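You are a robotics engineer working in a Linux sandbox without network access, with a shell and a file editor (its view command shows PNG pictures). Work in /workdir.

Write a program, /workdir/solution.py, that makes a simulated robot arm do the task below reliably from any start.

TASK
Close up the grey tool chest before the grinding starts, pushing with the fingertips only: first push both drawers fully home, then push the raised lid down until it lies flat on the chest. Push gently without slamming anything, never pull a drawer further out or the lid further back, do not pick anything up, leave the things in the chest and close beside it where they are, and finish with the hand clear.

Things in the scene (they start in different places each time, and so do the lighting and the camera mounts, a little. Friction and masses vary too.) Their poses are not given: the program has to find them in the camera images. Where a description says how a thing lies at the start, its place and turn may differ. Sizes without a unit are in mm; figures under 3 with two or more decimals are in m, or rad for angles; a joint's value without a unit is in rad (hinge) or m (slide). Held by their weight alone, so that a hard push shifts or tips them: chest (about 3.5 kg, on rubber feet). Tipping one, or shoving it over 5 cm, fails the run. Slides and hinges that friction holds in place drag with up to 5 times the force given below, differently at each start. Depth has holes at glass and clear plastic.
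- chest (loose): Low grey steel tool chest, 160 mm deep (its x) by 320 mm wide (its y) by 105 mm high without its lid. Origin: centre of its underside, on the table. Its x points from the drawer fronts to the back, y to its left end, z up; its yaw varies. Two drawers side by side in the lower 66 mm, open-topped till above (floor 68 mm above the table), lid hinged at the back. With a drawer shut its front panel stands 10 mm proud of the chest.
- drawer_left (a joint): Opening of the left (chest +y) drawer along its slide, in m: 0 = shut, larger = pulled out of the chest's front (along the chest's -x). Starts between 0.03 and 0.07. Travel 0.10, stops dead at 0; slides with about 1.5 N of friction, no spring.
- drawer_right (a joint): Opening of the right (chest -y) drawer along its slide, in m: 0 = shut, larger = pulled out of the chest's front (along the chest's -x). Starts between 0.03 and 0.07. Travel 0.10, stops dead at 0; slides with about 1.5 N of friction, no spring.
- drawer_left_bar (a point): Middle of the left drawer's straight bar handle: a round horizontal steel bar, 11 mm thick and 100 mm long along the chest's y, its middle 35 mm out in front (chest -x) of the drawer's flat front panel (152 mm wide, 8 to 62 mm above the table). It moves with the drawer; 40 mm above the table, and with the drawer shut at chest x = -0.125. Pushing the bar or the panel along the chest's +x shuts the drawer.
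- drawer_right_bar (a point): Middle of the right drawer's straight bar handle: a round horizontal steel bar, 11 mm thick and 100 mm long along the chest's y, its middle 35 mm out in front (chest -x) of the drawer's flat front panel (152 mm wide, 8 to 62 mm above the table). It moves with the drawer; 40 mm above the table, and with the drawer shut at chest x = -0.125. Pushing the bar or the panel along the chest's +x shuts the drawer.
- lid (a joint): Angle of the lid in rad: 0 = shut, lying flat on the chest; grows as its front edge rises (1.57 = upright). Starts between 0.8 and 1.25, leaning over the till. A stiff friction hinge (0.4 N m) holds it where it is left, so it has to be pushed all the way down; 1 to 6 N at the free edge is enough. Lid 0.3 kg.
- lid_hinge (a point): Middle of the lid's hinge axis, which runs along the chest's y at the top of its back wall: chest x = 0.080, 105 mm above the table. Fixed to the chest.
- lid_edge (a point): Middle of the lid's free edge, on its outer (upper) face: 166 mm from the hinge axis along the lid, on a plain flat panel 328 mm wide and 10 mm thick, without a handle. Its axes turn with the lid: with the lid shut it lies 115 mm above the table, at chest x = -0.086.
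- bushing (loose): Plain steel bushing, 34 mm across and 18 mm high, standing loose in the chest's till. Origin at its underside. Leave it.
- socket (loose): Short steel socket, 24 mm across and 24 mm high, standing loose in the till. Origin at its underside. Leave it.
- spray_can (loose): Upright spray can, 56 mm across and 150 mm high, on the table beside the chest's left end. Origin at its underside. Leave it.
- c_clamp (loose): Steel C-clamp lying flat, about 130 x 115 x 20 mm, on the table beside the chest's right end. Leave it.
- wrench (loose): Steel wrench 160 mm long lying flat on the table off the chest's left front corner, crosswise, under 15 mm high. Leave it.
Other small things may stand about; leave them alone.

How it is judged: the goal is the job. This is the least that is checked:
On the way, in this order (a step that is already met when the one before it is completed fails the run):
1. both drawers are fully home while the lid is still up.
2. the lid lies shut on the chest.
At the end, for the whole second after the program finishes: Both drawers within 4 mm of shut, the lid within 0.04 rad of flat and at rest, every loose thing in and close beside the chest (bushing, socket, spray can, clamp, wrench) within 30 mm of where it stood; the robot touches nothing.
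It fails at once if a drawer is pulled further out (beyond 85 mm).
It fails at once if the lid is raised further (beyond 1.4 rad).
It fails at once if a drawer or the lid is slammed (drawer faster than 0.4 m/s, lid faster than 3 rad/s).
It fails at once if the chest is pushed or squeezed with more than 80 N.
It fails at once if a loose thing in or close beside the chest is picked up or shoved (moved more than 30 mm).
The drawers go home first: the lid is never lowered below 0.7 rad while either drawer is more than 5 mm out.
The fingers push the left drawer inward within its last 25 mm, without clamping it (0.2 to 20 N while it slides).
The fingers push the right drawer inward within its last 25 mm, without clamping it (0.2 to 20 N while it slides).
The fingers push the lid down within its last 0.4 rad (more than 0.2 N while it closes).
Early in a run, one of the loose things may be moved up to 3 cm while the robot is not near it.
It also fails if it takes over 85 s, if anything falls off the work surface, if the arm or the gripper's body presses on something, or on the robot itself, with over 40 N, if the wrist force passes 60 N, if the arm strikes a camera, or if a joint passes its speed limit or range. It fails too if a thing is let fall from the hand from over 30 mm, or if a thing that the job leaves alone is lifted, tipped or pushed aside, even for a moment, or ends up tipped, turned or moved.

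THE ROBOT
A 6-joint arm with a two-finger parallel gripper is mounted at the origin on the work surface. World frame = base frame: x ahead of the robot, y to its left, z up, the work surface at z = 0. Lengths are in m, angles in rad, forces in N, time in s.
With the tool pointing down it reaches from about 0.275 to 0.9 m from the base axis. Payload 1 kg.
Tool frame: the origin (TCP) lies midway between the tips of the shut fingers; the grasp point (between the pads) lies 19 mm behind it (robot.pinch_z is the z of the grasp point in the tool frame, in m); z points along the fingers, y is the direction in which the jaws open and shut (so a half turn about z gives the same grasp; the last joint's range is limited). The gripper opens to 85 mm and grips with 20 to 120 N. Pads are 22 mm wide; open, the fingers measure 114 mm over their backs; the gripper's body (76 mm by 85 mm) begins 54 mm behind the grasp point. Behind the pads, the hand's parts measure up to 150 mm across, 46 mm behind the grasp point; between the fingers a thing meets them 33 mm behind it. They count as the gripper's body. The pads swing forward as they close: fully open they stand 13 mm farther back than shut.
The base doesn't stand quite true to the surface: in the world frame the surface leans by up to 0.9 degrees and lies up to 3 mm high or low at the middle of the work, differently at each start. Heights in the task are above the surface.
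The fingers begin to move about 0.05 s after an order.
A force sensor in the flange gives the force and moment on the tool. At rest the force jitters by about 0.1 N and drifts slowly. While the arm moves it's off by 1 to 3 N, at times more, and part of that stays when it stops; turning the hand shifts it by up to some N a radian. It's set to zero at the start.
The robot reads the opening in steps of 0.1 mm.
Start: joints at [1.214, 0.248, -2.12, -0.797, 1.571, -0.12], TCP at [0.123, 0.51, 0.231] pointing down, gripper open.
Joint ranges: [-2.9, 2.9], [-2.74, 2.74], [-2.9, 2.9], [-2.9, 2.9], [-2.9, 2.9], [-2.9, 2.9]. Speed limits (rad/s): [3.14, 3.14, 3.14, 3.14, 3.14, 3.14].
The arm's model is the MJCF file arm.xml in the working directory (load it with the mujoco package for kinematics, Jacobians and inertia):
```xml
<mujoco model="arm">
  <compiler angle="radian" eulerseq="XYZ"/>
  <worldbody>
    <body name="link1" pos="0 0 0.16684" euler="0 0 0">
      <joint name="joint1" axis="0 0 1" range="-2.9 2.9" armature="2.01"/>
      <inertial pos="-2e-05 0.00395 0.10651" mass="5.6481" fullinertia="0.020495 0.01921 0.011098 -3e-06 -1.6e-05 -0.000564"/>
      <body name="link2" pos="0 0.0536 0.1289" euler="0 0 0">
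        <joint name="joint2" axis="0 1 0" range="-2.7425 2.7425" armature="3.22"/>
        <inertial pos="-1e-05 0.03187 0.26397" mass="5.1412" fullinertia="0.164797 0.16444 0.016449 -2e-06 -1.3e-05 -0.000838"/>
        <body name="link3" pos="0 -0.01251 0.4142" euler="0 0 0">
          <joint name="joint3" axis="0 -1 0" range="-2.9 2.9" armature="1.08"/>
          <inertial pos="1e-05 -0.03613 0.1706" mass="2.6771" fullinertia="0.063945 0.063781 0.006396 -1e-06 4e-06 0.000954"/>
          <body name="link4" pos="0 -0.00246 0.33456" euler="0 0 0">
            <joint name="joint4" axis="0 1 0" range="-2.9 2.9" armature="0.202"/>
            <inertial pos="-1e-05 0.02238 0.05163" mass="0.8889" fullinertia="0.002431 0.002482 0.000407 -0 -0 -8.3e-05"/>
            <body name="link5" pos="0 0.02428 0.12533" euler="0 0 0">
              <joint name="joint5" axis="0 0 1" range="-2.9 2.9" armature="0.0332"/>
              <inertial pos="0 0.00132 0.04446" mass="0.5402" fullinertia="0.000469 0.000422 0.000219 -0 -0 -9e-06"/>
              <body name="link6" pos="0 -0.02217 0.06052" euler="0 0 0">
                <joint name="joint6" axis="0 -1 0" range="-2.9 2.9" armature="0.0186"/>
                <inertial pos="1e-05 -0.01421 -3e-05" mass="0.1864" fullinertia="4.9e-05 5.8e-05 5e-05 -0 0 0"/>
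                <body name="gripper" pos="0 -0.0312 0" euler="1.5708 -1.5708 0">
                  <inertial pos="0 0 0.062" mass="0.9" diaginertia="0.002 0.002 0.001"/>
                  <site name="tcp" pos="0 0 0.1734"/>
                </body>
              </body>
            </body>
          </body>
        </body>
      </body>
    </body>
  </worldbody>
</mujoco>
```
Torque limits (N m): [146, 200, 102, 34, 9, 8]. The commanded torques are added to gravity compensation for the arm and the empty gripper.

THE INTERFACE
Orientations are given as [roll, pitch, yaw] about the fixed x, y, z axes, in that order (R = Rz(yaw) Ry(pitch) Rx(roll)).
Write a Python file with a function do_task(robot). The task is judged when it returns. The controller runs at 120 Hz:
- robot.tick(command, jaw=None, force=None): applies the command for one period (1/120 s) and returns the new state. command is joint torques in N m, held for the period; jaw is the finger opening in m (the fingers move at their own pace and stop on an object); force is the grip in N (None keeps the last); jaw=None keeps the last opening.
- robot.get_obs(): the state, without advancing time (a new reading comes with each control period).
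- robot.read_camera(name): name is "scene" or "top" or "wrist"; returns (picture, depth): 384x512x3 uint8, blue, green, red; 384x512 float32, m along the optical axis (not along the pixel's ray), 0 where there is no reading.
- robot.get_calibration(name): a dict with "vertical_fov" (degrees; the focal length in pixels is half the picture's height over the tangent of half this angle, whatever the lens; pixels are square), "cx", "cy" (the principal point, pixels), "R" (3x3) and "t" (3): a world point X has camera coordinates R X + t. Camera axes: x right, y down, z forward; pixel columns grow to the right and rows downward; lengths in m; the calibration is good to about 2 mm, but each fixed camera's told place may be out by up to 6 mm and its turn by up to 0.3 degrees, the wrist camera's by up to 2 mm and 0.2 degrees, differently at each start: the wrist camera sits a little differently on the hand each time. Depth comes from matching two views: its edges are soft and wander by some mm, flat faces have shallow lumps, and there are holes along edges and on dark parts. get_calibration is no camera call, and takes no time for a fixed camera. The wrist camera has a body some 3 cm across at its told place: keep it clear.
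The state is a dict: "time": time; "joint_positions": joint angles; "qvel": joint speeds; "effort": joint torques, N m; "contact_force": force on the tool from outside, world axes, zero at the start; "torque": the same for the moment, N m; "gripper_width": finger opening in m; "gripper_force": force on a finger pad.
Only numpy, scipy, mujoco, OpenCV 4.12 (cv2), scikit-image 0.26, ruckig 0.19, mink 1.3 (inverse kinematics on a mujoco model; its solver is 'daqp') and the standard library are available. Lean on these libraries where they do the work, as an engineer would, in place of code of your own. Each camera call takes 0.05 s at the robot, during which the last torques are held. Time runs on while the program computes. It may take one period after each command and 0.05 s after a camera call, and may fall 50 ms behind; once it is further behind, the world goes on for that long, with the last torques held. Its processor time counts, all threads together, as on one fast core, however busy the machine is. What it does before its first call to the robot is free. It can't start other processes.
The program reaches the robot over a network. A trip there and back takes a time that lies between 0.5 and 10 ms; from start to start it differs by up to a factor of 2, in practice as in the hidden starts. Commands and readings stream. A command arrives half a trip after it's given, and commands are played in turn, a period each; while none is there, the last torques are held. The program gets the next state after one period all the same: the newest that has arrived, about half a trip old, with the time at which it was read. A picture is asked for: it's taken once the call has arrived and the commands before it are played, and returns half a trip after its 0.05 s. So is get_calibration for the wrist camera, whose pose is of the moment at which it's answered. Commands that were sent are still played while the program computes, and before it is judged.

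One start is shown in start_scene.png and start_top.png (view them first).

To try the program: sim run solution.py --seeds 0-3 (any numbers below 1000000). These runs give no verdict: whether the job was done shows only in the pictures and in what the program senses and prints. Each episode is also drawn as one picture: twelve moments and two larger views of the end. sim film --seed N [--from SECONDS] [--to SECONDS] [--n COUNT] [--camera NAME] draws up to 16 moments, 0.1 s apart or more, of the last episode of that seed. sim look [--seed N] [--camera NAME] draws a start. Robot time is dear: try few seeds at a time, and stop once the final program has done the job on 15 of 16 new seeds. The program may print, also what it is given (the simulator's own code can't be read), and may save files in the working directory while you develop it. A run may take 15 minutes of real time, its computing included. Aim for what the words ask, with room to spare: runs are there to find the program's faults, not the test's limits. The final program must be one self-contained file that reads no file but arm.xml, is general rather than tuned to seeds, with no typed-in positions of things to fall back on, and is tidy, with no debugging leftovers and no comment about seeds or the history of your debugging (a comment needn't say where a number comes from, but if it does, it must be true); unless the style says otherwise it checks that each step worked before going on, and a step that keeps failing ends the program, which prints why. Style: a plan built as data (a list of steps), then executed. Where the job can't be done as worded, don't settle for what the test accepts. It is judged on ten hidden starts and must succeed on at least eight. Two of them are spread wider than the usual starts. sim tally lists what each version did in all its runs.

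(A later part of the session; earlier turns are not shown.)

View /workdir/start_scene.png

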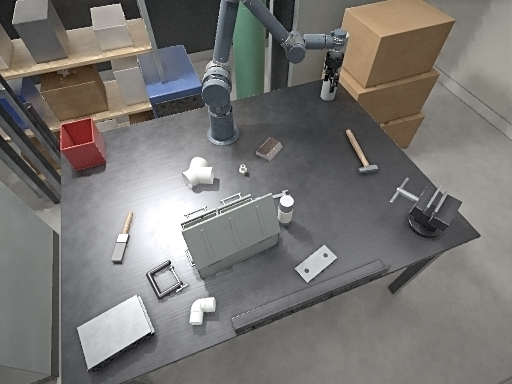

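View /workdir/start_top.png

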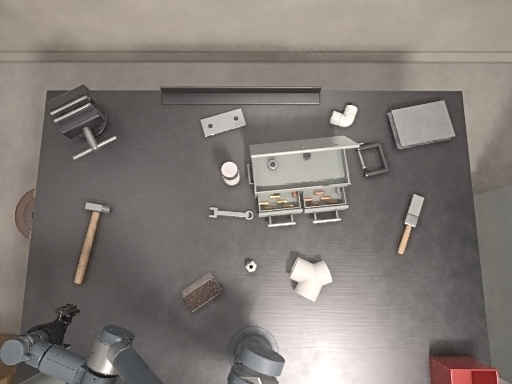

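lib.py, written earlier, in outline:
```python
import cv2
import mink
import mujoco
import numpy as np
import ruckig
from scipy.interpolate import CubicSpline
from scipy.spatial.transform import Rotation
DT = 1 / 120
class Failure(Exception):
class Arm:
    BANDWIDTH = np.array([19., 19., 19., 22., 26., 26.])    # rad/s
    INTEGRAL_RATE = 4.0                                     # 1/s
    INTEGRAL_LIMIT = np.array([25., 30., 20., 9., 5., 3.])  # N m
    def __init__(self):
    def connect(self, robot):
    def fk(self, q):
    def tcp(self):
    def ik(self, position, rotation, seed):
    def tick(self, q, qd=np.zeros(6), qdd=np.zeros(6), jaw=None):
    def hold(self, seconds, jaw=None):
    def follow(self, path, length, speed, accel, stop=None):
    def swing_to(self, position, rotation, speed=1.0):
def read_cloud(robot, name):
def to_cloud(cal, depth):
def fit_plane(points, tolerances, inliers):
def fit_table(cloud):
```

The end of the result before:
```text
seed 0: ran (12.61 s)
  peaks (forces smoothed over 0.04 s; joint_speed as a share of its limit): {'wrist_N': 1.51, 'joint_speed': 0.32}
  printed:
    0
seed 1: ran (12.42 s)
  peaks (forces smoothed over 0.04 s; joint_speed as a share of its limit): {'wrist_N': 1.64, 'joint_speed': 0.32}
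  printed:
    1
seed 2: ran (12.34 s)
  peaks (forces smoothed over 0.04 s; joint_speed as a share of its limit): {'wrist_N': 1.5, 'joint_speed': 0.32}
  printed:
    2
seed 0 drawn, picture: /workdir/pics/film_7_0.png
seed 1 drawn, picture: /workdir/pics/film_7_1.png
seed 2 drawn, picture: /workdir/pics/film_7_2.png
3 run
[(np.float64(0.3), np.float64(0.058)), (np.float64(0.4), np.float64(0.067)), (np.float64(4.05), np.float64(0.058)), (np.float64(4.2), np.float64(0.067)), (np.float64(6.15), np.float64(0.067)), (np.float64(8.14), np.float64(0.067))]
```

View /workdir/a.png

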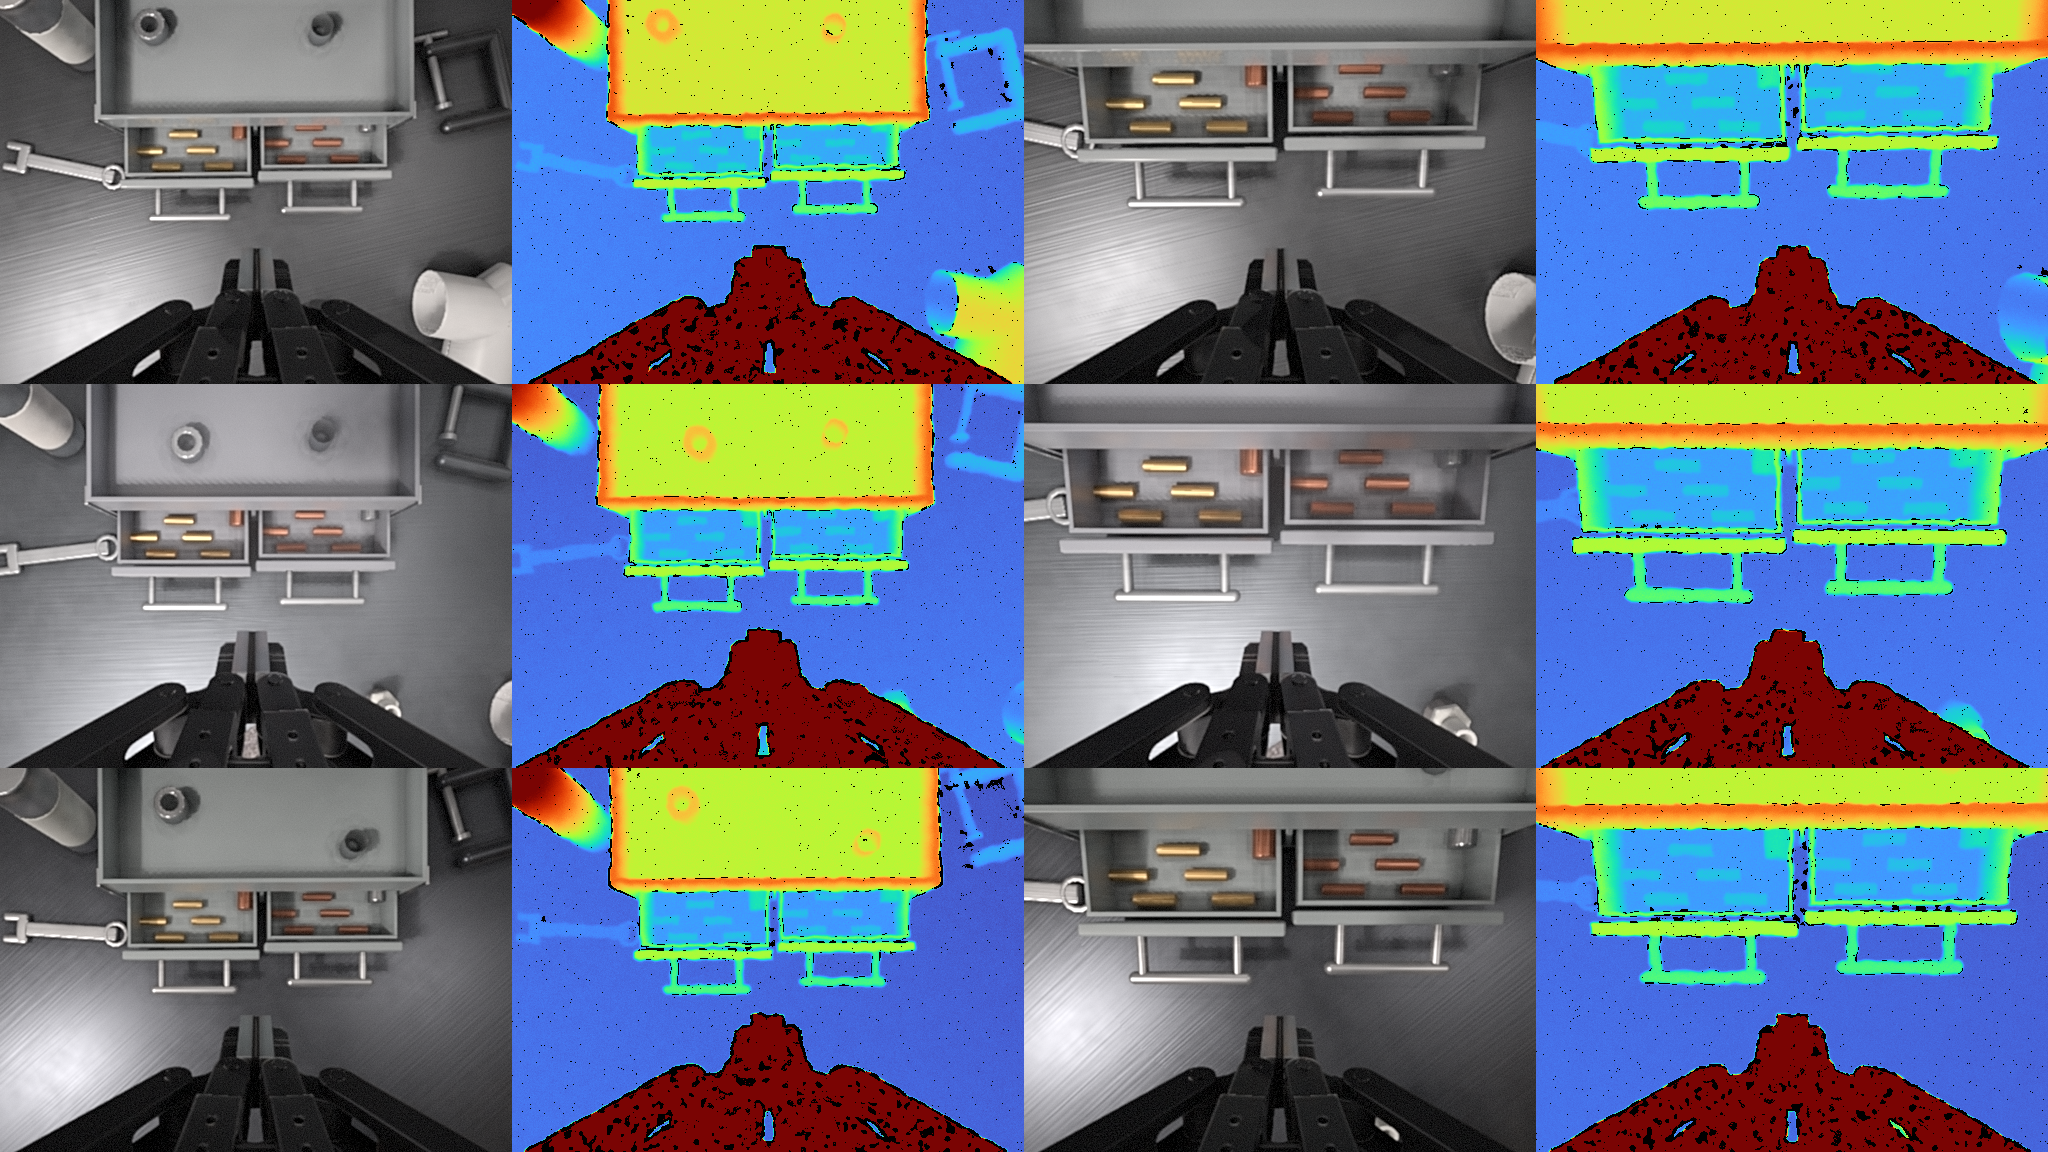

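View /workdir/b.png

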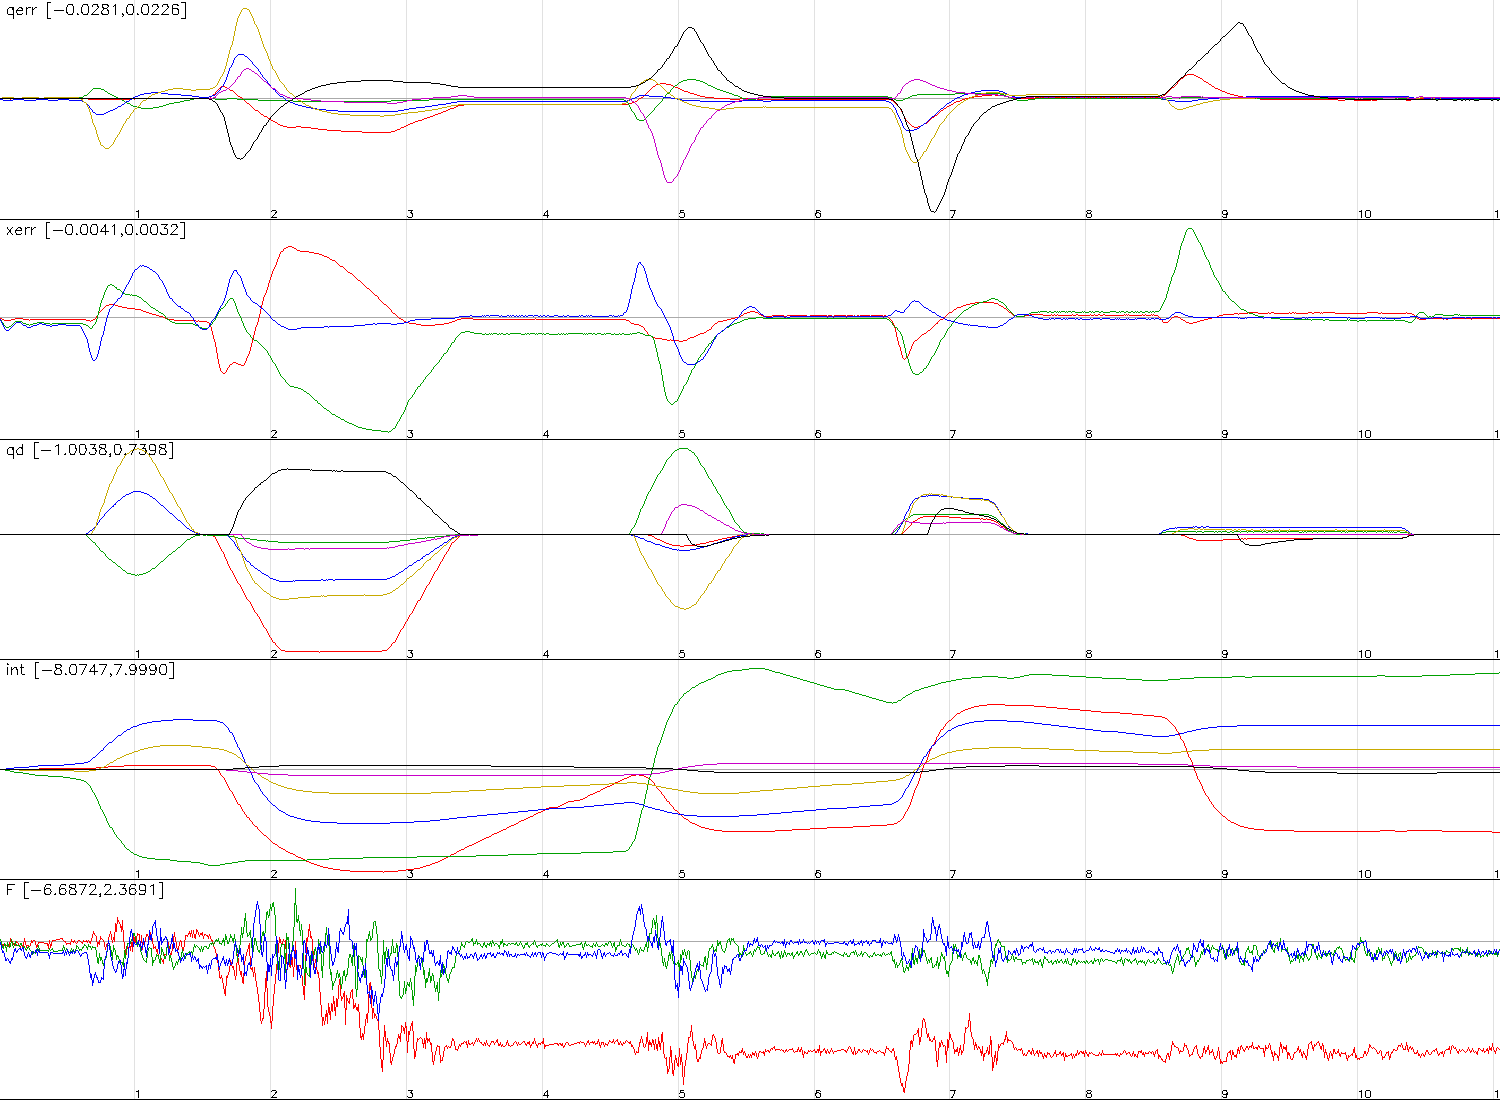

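```bash
cd /workdir; cat > t4.py <<'E'
from lib import *
import pickle
np.set_printoptions(precision=4,suppress=True)
ims=[]
for i in range(3):
    d=pickle.load(open(f'data/h{i}.pkl','rb'));o,R=d['b'][1:3];print(i,o,np.arctan2(R[1,0],R[0,0]),R[:,2],d['b'][3])
    row=[]
    for k in('w1','w2'):
        c,im,de=d[k];P=to_cloud(c,de);p0,up=fit_table(P);print(k,up,(p0-o)@up)
        Q=((P-o)@R);Q[...,2]=(P-p0)@up;Q=Q[np.isfinite(Q[...,0])]
        img=np.full((400,900,3),255,np.uint8)
        for g in np.arange(-.24,0.02,.01):cv2.line(img,(int((g+.24)*3500),0),(int((g+.24)*3500),400),(220,220,220) if abs(g+.08)>1e-4 else (0,0,0))
        for g in np.arange(0,.12,.01):cv2.line(img,(0,int(390-g*3500)),(900,int(390-g*3500)),(220,220,220))
        for yy,col in((.08,(0,0,255)),(-.08,(255,0,0))):
            S=Q[abs(Q[:,1]-yy)<.022]
            u=((S[:,0]+.24)*3500).astype(int);v=(390-S[:,2]*3500).astype(int);ok=(u>=0)&(u<900)&(v>=0)&(v<400);img[v[ok],u[ok]]=col
        row.append(img)
    ims.append(np.hstack(row))
cv2.imwrite('a.png',np.vstack(ims))
E
python t4.py
```

View /workdir/a.png

View /workdir/pics/film_7_0.png

```text
0 [ 0.6101 -0.0027  0.0123] -0.23965889698169693 [ 0.0031 -0.0124  0.9999] 0.9345774051400614
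w1 [ 0.0019 -0.0097  1.    ] -0.009176412691502366
w2 [-0.0032 -0.0097  0.9999] -0.007731293653964218
1 [ 0.5997  0.1576 -0.007 ] -0.022798201546690395 [ 0.0108 -0.002   0.9999] 1.2023677373101391
w1 [0.0142 0.0015 0.9999] 0.006037296687183518
w2 [-0.0312  0.001   0.9995] 0.01746411484846693
2 [ 0.5888 -0.1379 -0.0042] -0.7266635098767664 [-0.0035 -0.0162  0.9999] 0.9711061370627831
w1 [-0.0006 -0.009   1.    ] 0.0025618364785788277
w2 [-0.0281  0.0155  0.9995] 0.011962526207621135
```

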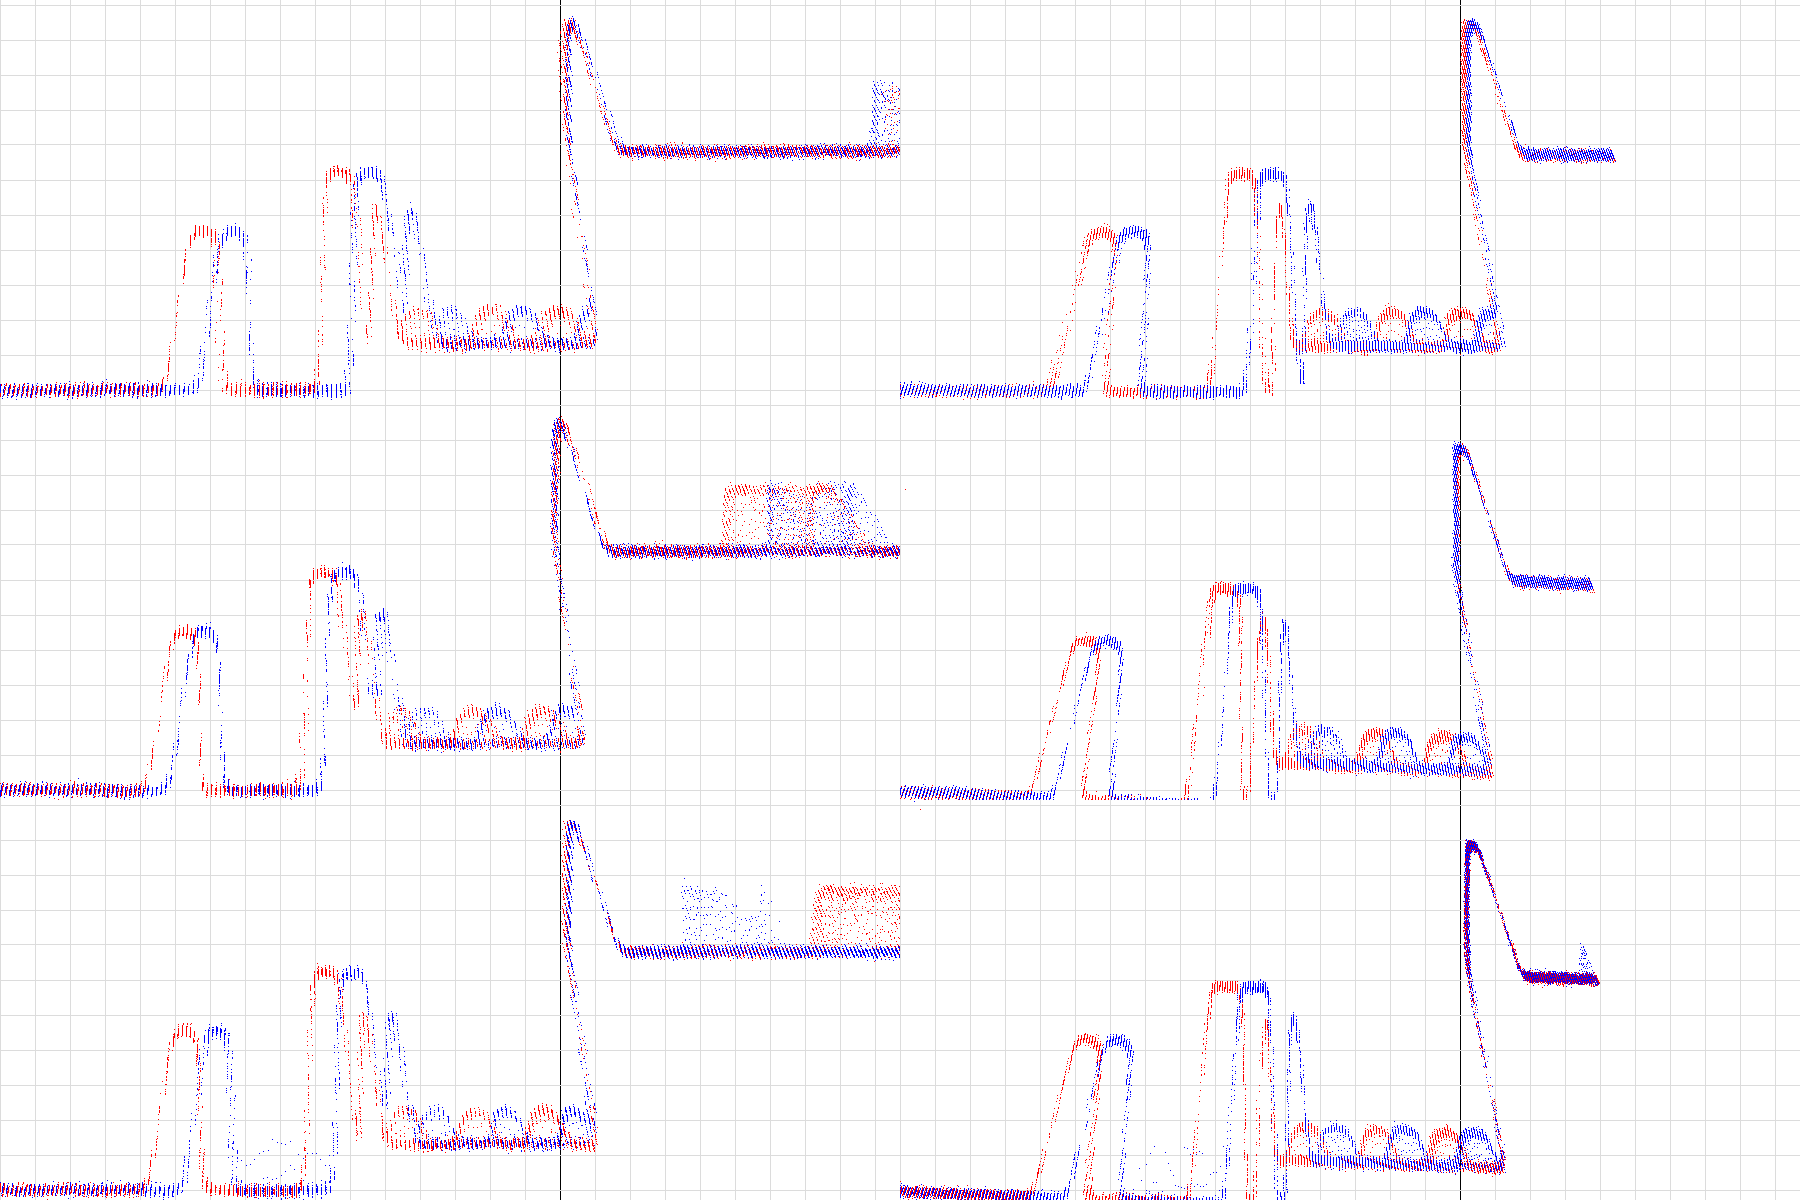

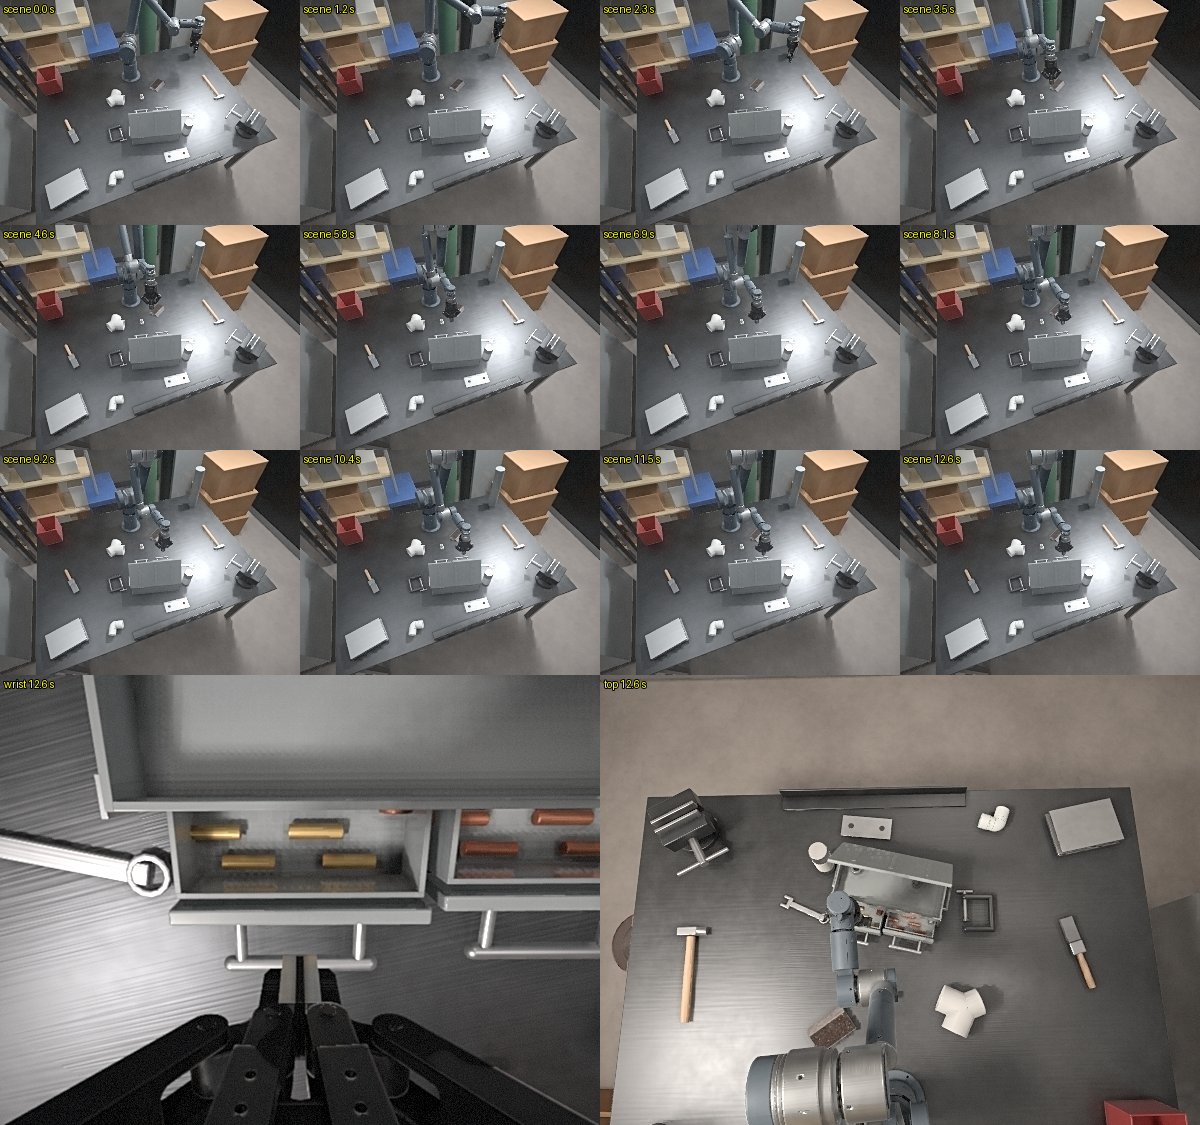

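```bash
cd /workdir; cat > solution.py <<'E'
"""Close up the tool chest: push both drawers home, then push the lid down.

The scene camera finds the chest by its raised lid, and the wrist camera measures it
from close by. All pushing is done with the shut fingertips, slowly, and ends when the
force sensor feels the stop. Every step is checked before the next one begins.

Chest frame: x from the drawer fronts to the back, y to the left end, z up from the table.
"""
from dataclasses import dataclass
from functools import partial
from typing import Callable

import cv2
import mink
import mujoco
import numpy as np
import ruckig
from scipy.interpolate import CubicSpline
from scipy.spatial.transform import Rotation

DT = 1 / 120
ATTEMPTS = 3

# The chest, in its own frame (m).
HINGE = np.array([0.080, 0.0, 0.105])
LID_THICKNESS = 0.010
LID_SHUT_EDGE_X = -0.086
RIM_X = -0.078                # middle of the front wall's top
RIM_BAND = (0.099, 0.112)     # heights at which the walls' tops are seen
BAR_BAND = (0.040, 0.050)     # heights at which a bar's top is seen
BAR_SHUT_X = -0.125
BAR_RADIUS = 0.0055
DRAWER_Y = {"left": 0.079, "right": -0.079}

# The hand.
PAD_HALF_WIDTH = 0.011
PUSH_HEIGHT = 0.026           # fingertip height that puts the bar on the pads' sides
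HOVER_HEIGHT = 0.10
APPROACH_GAP = 0.013
LID_PUSH_Y = 0.04             # between the lid's ribs
FRONT_VIEW = ((-0.19, 0.0, 0.28), 0.25)         # fingertip position, tilt
LID_VIEW = ((0.05, LID_PUSH_Y, 0.35), 0.0)

# Forces (N).
BUMP_FORCE = 15.0             # ends any move through free space
DESCENT_FORCE = 6.0
DRAWER_FORCE_LIMIT = 16.0
DRAWER_SEAT_FORCE = 4.0       # on top of the slide's drag
LID_FORCE_LIMIT = 35.0
LID_SEAT_FORCE = 6.0          # on top of the hinge's drag

# What counts as shut.
DRAWER_TOLERANCE = 0.002      # m
LID_TOLERANCE = 0.02          # rad


class Failure(Exception):
    """A step did not achieve what it was meant to."""


def require(condition, reason):
    if not condition:
        raise Failure(reason)


@dataclass
class Pose:
    position: np.ndarray
    rotation: np.ndarray

    def to_local(self, points):
        return (points - self.position) @ self.rotation

    def moved(self, shift, yaw=0.0):
        """This pose shifted along, and turned about, its own axes."""
        return Pose(self.position + self.rotation @ shift,
                    self.rotation @ Rotation.from_euler("z", yaw).as_matrix())

    def towards(self, other, share):
        turn = Rotation.from_matrix(self.rotation.T @ other.rotation).as_rotvec()
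        return Pose(self.position + share * (other.position - self.position),
                    self.rotation @ Rotation.from_rotvec(share * turn).as_matrix())


# ---------------------------------------------------------------- motion

class Arm:
    """Kinematics, and torque-level tracking of joint paths."""

    BANDWIDTH = np.array([19.0, 19.0, 19.0, 22.0, 26.0, 26.0])   # rad/s
    FRICTION = np.array([3.8, 5.5, 2.8, 1.3, 0.3, 0.2])          # N m, fed forward
    INTEGRAL_RATE = 4.0                                          # 1/s
    INTEGRAL_LIMIT = np.array([25.0, 30.0, 20.0, 12.0, 5.0, 3.0])
    STILL = np.zeros(6)

    def __init__(self, robot):
        self.model = mujoco.MjModel.from_xml_path("arm.xml")
        self.model.opt.gravity[:] = 0  # the robot compensates gravity itself
        self.data = mujoco.MjData(self.model)
        self.config = mink.Configuration(self.model)
        self.task = mink.FrameTask("tcp", "site", position_cost=1.0, orientation_cost=0.3)
        self.limits = [mink.ConfigurationLimit(self.model, min_distance_from_limits=0.05)]
        self.inertia = np.zeros((6, 6))
        self.integral = np.zeros(6)
        self.robot = robot
        self.obs = robot.get_obs()
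        self.q_ref = np.array(self.obs["joint_positions"])
        self.smoothed_force = np.array(self.obs["contact_force"])
        self.force_offset = np.zeros(3)

    @property
    def force(self):
        """Outside force on the tool since the last tare, in world axes."""
        return self.smoothed_force - self.force_offset

    def fk(self, q):
        self.data.qpos[:] = q
        mujoco.mj_kinematics(self.model, self.data)
        return Pose(self.data.site_xpos[0].copy(), self.data.site_xmat[0].reshape(3, 3).copy())

    def ik(self, pose, guess):
        self.config.update(guess)
        self.task.set_target(mink.SE3.from_rotation_and_translation(
            mink.SO3.from_matrix(pose.rotation), pose.position))
        for _ in range(60):
            step = mink.solve_ik(self.config, [self.task], 1.0, "daqp", 1e-6, limits=self.limits)
            size = np.abs(step).max()
            self.config.integrate_inplace(step, 0.3 / max(size, 0.3))
            if size < 1e-3:
                break
        require(np.linalg.norm(self.task.compute_error(self.config)) < 1e-3,
                f"the hand cannot reach {np.round(pose.position, 3)}")
        return self.config.q.copy()

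    def tick(self, q, qd=STILL, qdd=STILL):
        """One period of computed-torque PID control, with the fingers shut."""
        self.data.qpos[:] = self.obs["joint_positions"]
        self.data.qvel[:] = qd
        mujoco.mj_forward(self.model, self.data)
        mujoco.mj_fullM(self.model, self.data, self.inertia)
        spring = self.inertia @ (self.BANDWIDTH ** 2 * (q - self.obs["joint_positions"]))
        damper = self.inertia @ (1.6 * self.BANDWIDTH * (qd - self.obs["qvel"]))
        self.integral = np.clip(self.integral + self.INTEGRAL_RATE * DT * spring,
                                -self.INTEGRAL_LIMIT, self.INTEGRAL_LIMIT)
        ahead = self.inertia @ qdd + self.data.qfrc_bias + self.FRICTION * np.tanh(qd / 0.008)
        self.obs = self.robot.tick(ahead + spring + damper + self.integral, jaw=0.0, force=20.0)
        self.q_ref = q
        self.smoothed_force += 0.25 * (self.obs["contact_force"] - self.smoothed_force)

    def hold(self, seconds):
        for _ in range(round(seconds / DT)):
            self.tick(self.q_ref)

    def tare(self):
        self.hold(0.25)
        self.force_offset = self.smoothed_force.copy()

    def follow(self, path, speed, accel, stop):
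        """Run along a joint spline to its end. True if stop() cut the move short."""
        timing, state, out = ruckig.Ruckig(1, DT), ruckig.InputParameter(1), ruckig.OutputParameter(1)
        state.target_position = [path.x[-1]]
        state.max_velocity, state.max_acceleration, state.max_jerk = [speed], [accel], [8 * accel]
        result = ruckig.Result.Working
        while result == ruckig.Result.Working:
            result = timing.update(state, out)
            out.pass_to_input(state)
            s, v, a = out.new_position[0], out.new_velocity[0], out.new_acceleration[0]
            self.tick(path(s), path(s, 1) * v, path(s, 1) * a + path(s, 2) * v * v)
            if stop():
                return True
        return False

    def trace(self, poses, speed, stop):
        """Take the hand through evenly spaced poses, the first being where it is now."""
        joints = [self.q_ref]
        for pose in poses[1:]:
            joints.append(self.ik(pose, joints[-1]))
        travel = np.linalg.norm(np.diff([pose.position for pose in poses], axis=0), axis=1).sum()
        length = max(travel, 0.15 * np.abs(joints[-1] - joints[0]).max(), 1e-4)
        path = CubicSpline(np.linspace(0, length, len(joints)), joints)
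        return self.follow(path, speed, min(0.5, 5 * speed), stop)

    def line(self, goal, speed, stop=lambda: False):
        start = self.fk(self.q_ref)
        return self.trace([start.towards(goal, s) for s in np.linspace(0, 1, 9)], speed, stop)

    def bump_guard(self, limit):
        before = self.force
        return lambda: np.linalg.norm(self.force - before) > limit

    def move(self, goal, speed=0.25, limit=BUMP_FORCE):
        """A straight move through free space; backs out if the hand meets something."""
        start = self.fk(self.q_ref)
        if self.line(goal, speed, self.bump_guard(limit)):
            self.line(start, speed)
            raise Failure("the hand met something on its way")

    def swing(self, goal):
        """A move through free space that is straight in the joints."""
        target = self.ik(goal, self.q_ref)
        length = max(np.abs(target - self.q_ref).max(), 1e-4)
        path = CubicSpline([0, length], [self.q_ref, target])
        require(not self.follow(path, 0.9, 1.8, self.bump_guard(2 * BUMP_FORCE)),
                "the hand met something on its way")


# ---------------------------------------------------------------- perception

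def to_cloud(calibration, depth):
    """World point of every pixel; NaN where the camera has no reading."""
    rows, cols = depth.shape
    focal = rows / 2 / np.tan(np.radians(calibration["vertical_fov"]) / 2)
    v, u = np.mgrid[:rows, :cols]
    z = np.where(depth > 0, depth, np.nan)
    points = np.stack([(u - calibration["cx"]) / focal * z, (v - calibration["cy"]) / focal * z, z], -1)
    return (points - calibration["t"]) @ calibration["R"]


def within(points, x=None, y=None, z=None):
    """The points inside a box, given as a (low, high) range per axis."""
    points = points.reshape(-1, 3)
    for axis, span in reversed(list(enumerate((x, y, z)))):
        if span is not None:
            points = points[(points[:, axis] > span[0]) & (points[:, axis] < span[1])]
    return points


def around(middle, reach):
    return middle - reach, middle + reach


def densest(values, reach, least, what):
    """Middle of the largest cluster among the values."""
    require(len(values) >= least, f"cannot see {what}")
    values = np.sort(values)
    ends = np.searchsorted(values, values + 2 * reach)
    first = np.argmax(ends - np.arange(len(values)))
    middle = np.median(values[first:ends[first]])
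    cluster = values[np.abs(values - middle) < reach]
    require(len(cluster) >= least, f"cannot make out {what}")
    return np.median(cluster)


def fit_plane(points, tolerance, what):
    """The plane that holds most points: a point on it, its upward normal, its inliers."""
    require(len(points) >= 200, f"cannot see {what}")
    rng = np.random.default_rng(0)
    a, b, c = points[rng.integers(len(points), size=(3, 100))]
    normals = np.cross(b - a, c - a)
    normals /= np.linalg.norm(normals, axis=1, keepdims=True) + 1e-30
    sample = points[rng.integers(len(points), size=500)]
    votes = (np.abs(sample @ normals.T - (a * normals).sum(1)) < tolerance).sum(0)
    best = np.argmax(votes * normals.any(1))
    centre, normal = a[best], normals[best]
    for _ in range(4):
        inliers = points[np.abs((points - centre) @ normal) < tolerance]
        centre, normal = inliers.mean(0), np.linalg.eigh(np.cov(inliers.T))[1][:, 0]
    return centre, normal * np.sign(normal[2]), inliers


def upright_axes(up, forward):
    left = np.cross(up, forward)
    left /= np.linalg.norm(left)
    return np.column_stack([np.cross(left, up), left, up])


def lid_axes(angle):
    """In the chest frame: from the hinge along the lid, and out of its outer face."""
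    return np.array([-np.cos(angle), 0, np.sin(angle)]), np.array([np.sin(angle), 0, np.cos(angle)])


def find_chest(cloud):
    """Rough chest frame from the scene camera: the raised lid is a wide, leaning plane."""
    bench = within(cloud[::4, ::4], x=(0.1, 1.0), y=(-0.7, 0.7), z=(-0.04, 0.04))
    table, up, _ = fit_plane(bench, 0.004, "the table")
    height = (cloud - table) @ up
    raised = (height > 0.125) & (height < 0.30) & (np.hypot(cloud[..., 0], cloud[..., 1]) < 1.0)
    _, labels, stats, _ = cv2.connectedComponentsWithStats(raised.astype(np.uint8))
    areas = stats[1:, cv2.CC_STAT_AREA]
    for label in 1 + np.argsort(-areas)[:np.sum(areas > 400)]:
        centre, normal, face = fit_plane(cloud[labels == label], 0.006, "the lid")
        angle = np.arccos(min(normal @ up, 1.0))
        if not 0.6 < angle < 1.45:
            continue
        axes = upright_axes(up, normal)
        right, left = np.percentile(face @ axes[:, 1], [1, 99])
        if not 0.27 < left - right < 0.42:
            continue
        along = axes @ lid_axes(angle)[0]
        middle = centre + axes[:, 1] * ((left + right) / 2 - centre @ axes[:, 1]) - LID_THICKNESS * normal
        hinge = middle - along * ((middle - table) @ up - HINGE[2]) / np.sin(angle)
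        return Pose(hinge - axes @ HINGE, axes)
    raise Failure("cannot find the chest's raised lid")


def level_on_table(chest, cloud):
    """The chest frame set down on the table as it is seen around the chest."""
    ground = within(chest.to_local(cloud[::3, ::3]), z=(-0.03, 0.03))
    ground = ground[(np.abs(ground[:, 1]) > 0.19) | (ground[:, 0] < -0.19)]
    centre, up, _ = fit_plane(ground, 0.002, "the table")
    return Pose(chest.position + chest.rotation @ up * (centre @ up),
                chest.rotation @ upright_axes(up, [1.0, 0.0, 0.0]))


def refine_chest(chest, cloud):
    """The chest frame fitted to the till's rim, as the wrist camera sees it from the front."""
    chest = level_on_table(chest, cloud)
    rim = cloud.reshape(-1, 3)
    height = chest.to_local(rim)[:, 2]
    rim = rim[(height > RIM_BAND[0]) & (height < RIM_BAND[1])]
    for reach, span in ((0.07, 0.07), (0.015, 0.12), (0.01, 0.12)):
        points = chest.to_local(rim)
        right, left = (densest(within(points, x=around(RIM_X, reach), y=around(y, 0.02))[:, 0],
                               0.003, 20, "the chest's front wall") for y in (-span, span))
        chest = chest.moved([(left + right) / 2, 0, 0], np.arctan2(right - left, 2 * span))
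        chest = chest.moved([-RIM_X, 0, 0])
        points = within(chest.to_local(rim), x=(RIM_X + 0.008, RIM_X + 0.06))
        right, left = (densest(within(points, y=around(y, reach + 0.01))[:, 1],
                               0.003, 20, "the chest's end walls") for y in (-0.158, 0.158))
        require(abs(left - right - 0.316) < 0.015, "what is in view is not as wide as the chest")
        chest = chest.moved([0, (left + right) / 2, 0])
    return chest


def bar_x(points, side):
    """Chest x of a drawer's bar, from points in the chest frame."""
    top = within(points, x=(-0.24, -0.105), y=around(DRAWER_Y[side], 0.022), z=BAR_BAND)
    return densest(top[:, 0], 0.007, 80, f"the {side} drawer's bar")


def lid_angle(points):
    """The lid's angle, from points in the chest frame that were seen from above."""
    points = within(points[::2, ::2], y=(-0.14, 0.14), z=(HINGE[2], 0.28)) - HINGE
    radius = np.hypot(points[:, 0], points[:, 2])
    _, normal, _ = fit_plane(points[(radius > 0.03) & (radius < 0.16)], 0.002, "the lid")
    return np.arctan2(normal[0], normal[2])


# ---------------------------------------------------------------- the job

class Job:
    """The actions and checks that the plan is made of."""

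    def __init__(self, robot):
        self.robot = robot
        self.arm = Arm(robot)
        self.chest = None

    def hand(self, tip, tilt=0.0):
        """Hand pose for a fingertip position in the chest frame.

        The fingers point down, leaning by tilt towards the chest's back; the jaws lie along its y.
        """
        sin, cos = np.sin(tilt), np.cos(tilt)
        axes = np.array([[cos, 0, sin], [0, -1, 0], [sin, 0, -cos]])
        return Pose(self.chest.position + self.chest.rotation @ tip, self.chest.rotation @ axes)

    def tip(self):
        """Where the fingertips are now, in the chest frame."""
        return self.chest.to_local(self.arm.fk(self.arm.obs["joint_positions"]).position)

    def push_along(self, direction):
        """The force that the hand exerts along a direction in the chest frame."""
        return -self.arm.force @ self.chest.rotation @ direction

    def picture(self, camera):
        self.arm.hold(0.3)
        calibration = self.robot.get_calibration(camera)
        return to_cloud(calibration, self.robot.read_camera(camera)[1])

    def look_from(self, view):
        self.arm.move(self.hand(*view))
        return self.picture("wrist")

    def survey(self):
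        """Measure the chest anew from the front; returns what was seen, in its frame."""
        cloud = self.look_from(FRONT_VIEW)
        self.chest = refine_chest(self.chest, cloud)
        return self.chest.to_local(cloud)

    def go_to_chest(self):
        self.chest = find_chest(self.picture("scene"))
        here = self.arm.fk(self.arm.q_ref)
        self.arm.move(Pose(np.append(here.position[:2], 0.33), here.rotation))
        self.arm.swing(self.hand(*FRONT_VIEW))

    def check_at_chest(self):
        require(self.arm.obs["gripper_width"] < 0.005, "the fingers did not shut")
        points = self.survey()
        return ", ".join(f"{side} drawer {1000 * (BAR_SHUT_X - bar_x(points, side)):.0f} mm out"
                         for side in DRAWER_Y)

    def push_drawer(self, side):
        bar = bar_x(self.survey(), side)
        y = DRAWER_Y[side]
        reach = BAR_RADIUS + PAD_HALF_WIDTH
        start, home = bar - reach - APPROACH_GAP, BAR_SHUT_X - reach

        self.arm.move(self.hand((start, y, HOVER_HEIGHT)))
        seen = bar_x(self.chest.to_local(self.picture("wrist")), side)
        require(abs(seen - bar) < 0.005, "the bar is no longer where it was measured")
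        self.arm.move(self.hand((start, y, PUSH_HEIGHT)), 0.06, DESCENT_FORCE)
        self.arm.tare()

        forces = []

        def overloaded():
            forces.append(self.push_along([1, 0, 0]))
            return forces[-1] > DRAWER_FORCE_LIMIT

        if not self.arm.line(self.hand((home - 0.006, y, PUSH_HEIGHT)), 0.025, overloaded):
            drag = max(np.median(forces[-60:]), 0.0)
            self.arm.line(self.hand((home + 0.008, y, PUSH_HEIGHT)), 0.007,
                          lambda: overloaded() or (forces[-1] > drag + DRAWER_SEAT_FORCE
                                                   and self.tip()[0] > home - 0.004))
        clear = self.tip()[0] - 0.035
        self.arm.line(self.hand((clear, y, PUSH_HEIGHT)), 0.06)
        self.arm.move(self.hand((clear, y, HOVER_HEIGHT)))

    def check_drawers(self, *sides):
        points = self.survey()
        gaps = {side: BAR_SHUT_X - bar_x(points, side) for side in sides}
        report = ", ".join(f"{side} drawer {1000 * gap:.1f} mm from shut" for side, gap in gaps.items())
        require(max(gaps.values()) < DRAWER_TOLERANCE, report)
        return report

    def hand_on_lid(self, angle, first_angle, gap=0.0):
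        """Hand pose with the fingertips' near edge on the lid's outer face, or gap off it.

        The fingertips start near the free edge and slide a little towards the hinge, so that
        their friction presses the chest onto its feet while the push is most apt to tip it.
        """
        along, outward = lid_axes(angle)
        radius = 0.125 + 0.026 * np.exp((angle - first_angle) / 0.35)
        tilt = -0.25 * max(angle, 0.0)
        edge = HINGE + [0, LID_PUSH_Y, 0] + radius * along + (LID_THICKNESS + gap) * outward
        return self.hand(edge + PAD_HALF_WIDTH * np.array([np.cos(tilt), 0, np.sin(tilt)]), tilt)

    def push_lid(self):
        angle = max(lid_angle(self.chest.to_local(self.look_from(LID_VIEW))), 0.0)
        on_lid = partial(self.hand_on_lid, first_angle=angle)
        start, nearly_shut = angle + 0.09, 0.05

        self.arm.move(on_lid(start, gap=0.03))
        self.arm.move(on_lid(start), 0.06, DESCENT_FORCE)
        self.arm.tare()

        forces = []

        def overloaded():
            forces.append(self.push_along([0, 0, -1]))
            return np.linalg.norm(self.arm.force) > LID_FORCE_LIMIT

        if not self.arm.trace([on_lid(a) for a in np.linspace(start, nearly_shut, 25)], 0.035, overloaded):
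            drag = max(np.median(forces[-60:]), 0.0)
            self.arm.line(on_lid(-0.07), 0.007,
                          lambda: overloaded() or (forces[-1] > drag + LID_SEAT_FORCE
                                                   and self.tip()[2] < HINGE[2] + LID_THICKNESS + 0.004))
        self.arm.line(self.arm.fk(self.arm.q_ref).moved([0.015, 0, -0.04]), 0.06)

    def check_lid(self):
        angle = lid_angle(self.chest.to_local(self.look_from(LID_VIEW)))
        report = f"lid {angle:.3f} rad from flat"
        require(abs(angle) < LID_TOLERANCE, report)
        return report

    def stand_clear(self):
        self.arm.move(self.hand(*FRONT_VIEW))

    def check_still_shut(self):
        """With the rim hidden, the bars are measured against the lid's front edge."""
        points = self.chest.to_local(self.picture("wrist"))
        gaps = []
        for side, y in DRAWER_Y.items():
            lid = within(points, x=(-0.13, -0.04), y=around(y, 0.022), z=(0.111, 0.122))
            require(len(lid) > 200, "cannot see the lid's front edge")
            shift = np.percentile(lid[:, 0], 1) - LID_SHUT_EDGE_X
            gaps.append(BAR_SHUT_X + shift - bar_x(points, side))
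        report = f"drawers at most {1000 * max(gaps):.1f} mm from shut"
        require(max(gaps) < 2 * DRAWER_TOLERANCE, report)
        return report


@dataclass
class Step:
    name: str
    act: Callable[[], None]
    check: Callable[[], str]   # raises Failure, or says what it found


def make_plan(job):
    return [
        Step("go to the chest", job.go_to_chest, job.check_at_chest),
        Step("push the left drawer home", partial(job.push_drawer, "left"),
             partial(job.check_drawers, "left")),
        Step("push the right drawer home", partial(job.push_drawer, "right"),
             partial(job.check_drawers, "left", "right")),
        Step("push the lid down", job.push_lid, job.check_lid),
        Step("stand clear", job.stand_clear, job.check_still_shut),
    ]


def run_step(step):
    for attempt in range(1, ATTEMPTS + 1):
        try:
            step.act()
            print(f"{step.name}: {step.check()}")
            return True
        except Failure as reason:
            print(f"{step.name}: attempt {attempt} failed: {reason}")
    return False


def do_task(robot):
    job = Job(robot)
    for step in make_plan(job):
        if not run_step(step):
            print(f"giving up: could not {step.name}")
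            break
    else:
        print("the chest is closed up")
    job.arm.hold(0.3)
E
cat > t5.py <<'E'
from solution import *
import pickle,time
np.set_printoptions(precision=4,suppress=True)
for i in range(3):
    d=pickle.load(open(f'data/h{i}.pkl','rb'));C=lambda k:to_cloud(d[k][0],d[k][2])
    t=time.process_time();c=find_chest(C('scene'));print('coarse',c.position,c.rotation[1,0],time.process_time()-t)
    for k,sh,yw in(('w1',[0,0,0],0),('w1b',[0,0,0],0),('w1',[.04,0,0],.1),('w1',[-.04,0,0],-.1),('w1',[0,.04,0],.15),('w1',[0,-.04,0],.15)):
        t=time.process_time();f=refine_chest(c.moved(sh,yw),C(k));P=f.to_local(C(k))
        print(f.position,f.rotation[1,0].round(4),f.rotation[:,2],[round(bar_x(P,s),4) for s in DRAWER_Y],round(time.process_time()-t,3))
    print('hover',bar_x(f.to_local(C('w3')),'left'))
    B=within(P,x=(-.24,-.1),z=(.057,.067));print(np.percentile(B[:,1],[.5,99.5]))
    L=d['log'];print('fric',[np.median(abs(L[(abs(L[:,13+j])>.02),19+j])).round(2) for j in range(6)])
# reach
class Rb:
    def get_obs(s):return d['obs'] if 'obs' in d else dict(joint_positions=np.array([1.214,.248,-2.12,-.797,1.571,-.12]),contact_force=np.zeros(3))
J=Job(Rb());lo=np.full(6,9.);hi=-lo
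for x in(.52,.56,.6,.7):
  lo=np.full(6,9.);hi=-lo;nf=0
  for y in(-.25,0,.25):
    for yw in(-.9,-.4,0,.4,.9):
        J.chest=Pose(np.array([x,y,0]),np.eye(3)).moved([0,0,0],yw);q=J.arm.q_ref
        try:
          for p in[J.hand(*FRONT_VIEW),J.hand((-.225,.079,.026)),J.hand((-.225,-.079,.026)),J.hand(*FRONT_VIEW),J.hand(*LID_VIEW),J.hand_on_lid(1.34,1.25,.03),J.hand_on_lid(0,1.25)]:
            q=J.arm.ik(p,q);lo=np.minimum(lo,q);hi=np.maximum(hi,q)
        except Failure as e:print(x,y,yw,e)
  print(x,lo,hi)
E
python t5.py
```

```text
coarse [ 0.6101 -0.0029  0.0121] -0.23820408389004602 0.040352087000000036
[ 0.6106 -0.0042  0.003 ] -0.2295 [ 0.0021 -0.0099  0.9999] [np.float64(-0.182), np.float64(-0.1752)] 0.117
[ 0.6108 -0.004   0.0029] -0.2259 [ 0.0022 -0.0099  0.9999] [np.float64(-0.1821), np.float64(-0.1756)] 0.161
[ 0.6106 -0.0042  0.003 ] -0.2295 [ 0.0021 -0.0099  0.9999] [np.float64(-0.182), np.float64(-0.1752)] 0.148
[ 0.6106 -0.0042  0.003 ] -0.2295 [ 0.0021 -0.0099  0.9999] [np.float64(-0.182), np.float64(-0.1752)] 0.134
[ 0.6106 -0.0042  0.003 ] -0.2295 [ 0.0022 -0.0099  0.9999] [np.float64(-0.182), np.float64(-0.1752)] 0.143
[ 0.6106 -0.0042  0.0029] -0.2295 [ 0.0022 -0.0099  0.9999] [np.float64(-0.182), np.float64(-0.1752)] 0.157
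hover -0.18072301621631975
[-0.1512  0.1503]
fric [np.float64(5.26), np.float64(7.13), np.float64(3.47), np.float64(1.6), np.float64(0.47), np.float64(0.27)]
coarse [ 0.5997  0.1576 -0.0071] -0.022731358396715185 0.09551994799999974
[ 0.5969  0.1575 -0.0011] -0.0266 [0.0149 0.0016 0.9999] [np.float64(-0.1842), np.float64(-0.1783)] 0.141
[ 0.597   0.1574 -0.0011] -0.0277 [0.0148 0.0017 0.9999] [np.float64(-0.1848), np.float64(-0.1783)] 0.141
[ 0.5969  0.1575 -0.0011] -0.0266 [0.0148 0.0016 0.9999] [np.float64(-0.1842), np.float64(-0.1783)] 0.14
[ 0.5969  0.1575 -0.0011] -0.0266 [0.0149 0.0016 0.9999] [np.float64(-0.1842), np.float64(-0.1783)] 0.114
[ 0.5969  0.1575 -0.0011] -0.0266 [0.0149 0.0016 0.9999] [np.float64(-0.1842), np.float64(-0.1782)] 0.126
[ 0.5969  0.1575 -0.0011] -0.0266 [0.0148 0.0016 0.9999] [np.float64(-0.1842), np.float64(-0.1783)] 0.126
hover -0.18313106817995012
[-0.1518  0.151 ]
fric [np.float64(4.69), np.float64(7.14), np.float64(3.47), np.float64(1.6), np.float64(0.48), np.float64(0.26)]
coarse [ 0.5888 -0.138  -0.0043] -0.6645086203704316 0.06234064700000008
[ 0.5833 -0.1457 -0.0019] -0.6645 [ 0.0001 -0.0093  1.    ] [np.float64(-0.1878), np.float64(-0.179)] 0.109
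[ 0.5832 -0.1455 -0.0019] -0.6637 [ 0.0001 -0.0094  1.    ] [np.float64(-0.1875), np.float64(-0.1789)] 0.14
[ 0.5833 -0.1457 -0.0019] -0.6645 [ 0.0001 -0.0092  1.    ] [np.float64(-0.1878), np.float64(-0.179)] 0.115
[ 0.5833 -0.1457 -0.0019] -0.6645 [ 0.0001 -0.0092  1.    ] [np.float64(-0.1878), np.float64(-0.179)] 0.122
[ 0.5833 -0.1457 -0.0019] -0.6645 [ 0.0002 -0.0093  1.    ] [np.float64(-0.1878), np.float64(-0.179)] 0.112
[ 0.5833 -0.1457 -0.0019] -0.6645 [ 0.0001 -0.0093  1.    ] [np.float64(-0.1878), np.float64(-0.179)] 0.127
hover -0.18639468518166755
[-0.1517  0.152 ]
fric [np.float64(4.85), np.float64(7.14), np.float64(3.47), np.float64(1.6), np.float64(0.48), np.float64(0.27)]
0.52 0 -0.4 the hand cannot reach [0.282 0.015 0.026]
0.52 0 0 the hand cannot reach [0.295 0.079 0.026]
0.52 0 0.4 the hand cannot reach [ 0.282 -0.015  0.026]
0.52 [-1.0066 -0.4105 -2.7814 -2.1997  1.2643 -1.8978] [ 0.7691  0.9891 -1.2023  0.0669  1.8551  1.6722]
0.56 [-0.9352 -0.2529 -2.8404 -2.35    1.2666 -1.8402] [ 0.7227  1.0805 -1.0345  0.1416  1.8538  1.6243]
0.6 [-0.8808 -0.1252 -2.716  -2.0617  1.2687 -1.7873] [ 0.6805  0.9544 -0.8292  0.2371  1.8527  1.5808]
0.7 -0.25 -0.9 the hand cannot reach [ 0.789 -0.298  0.265]
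0.7 -0.25 -0.4 the hand cannot reach [ 0.801 -0.249  0.265]
0.7 -0.25 0 the hand cannot reach [ 0.793 -0.21   0.265]
0.7 0.25 -0.4 the hand cannot reach [0.801 0.251 0.265]
0.7 0.25 0 the hand cannot reach [0.793 0.29  0.265]
0.7 0.25 0.4 the hand cannot reach [0.77  0.323 0.265]
0.7 [-0.77    0.1213 -2.4175 -1.6392  1.2732 -1.6731] [ 0.591   1.0699 -0.4141  0.4438  1.8503  1.4884]
```

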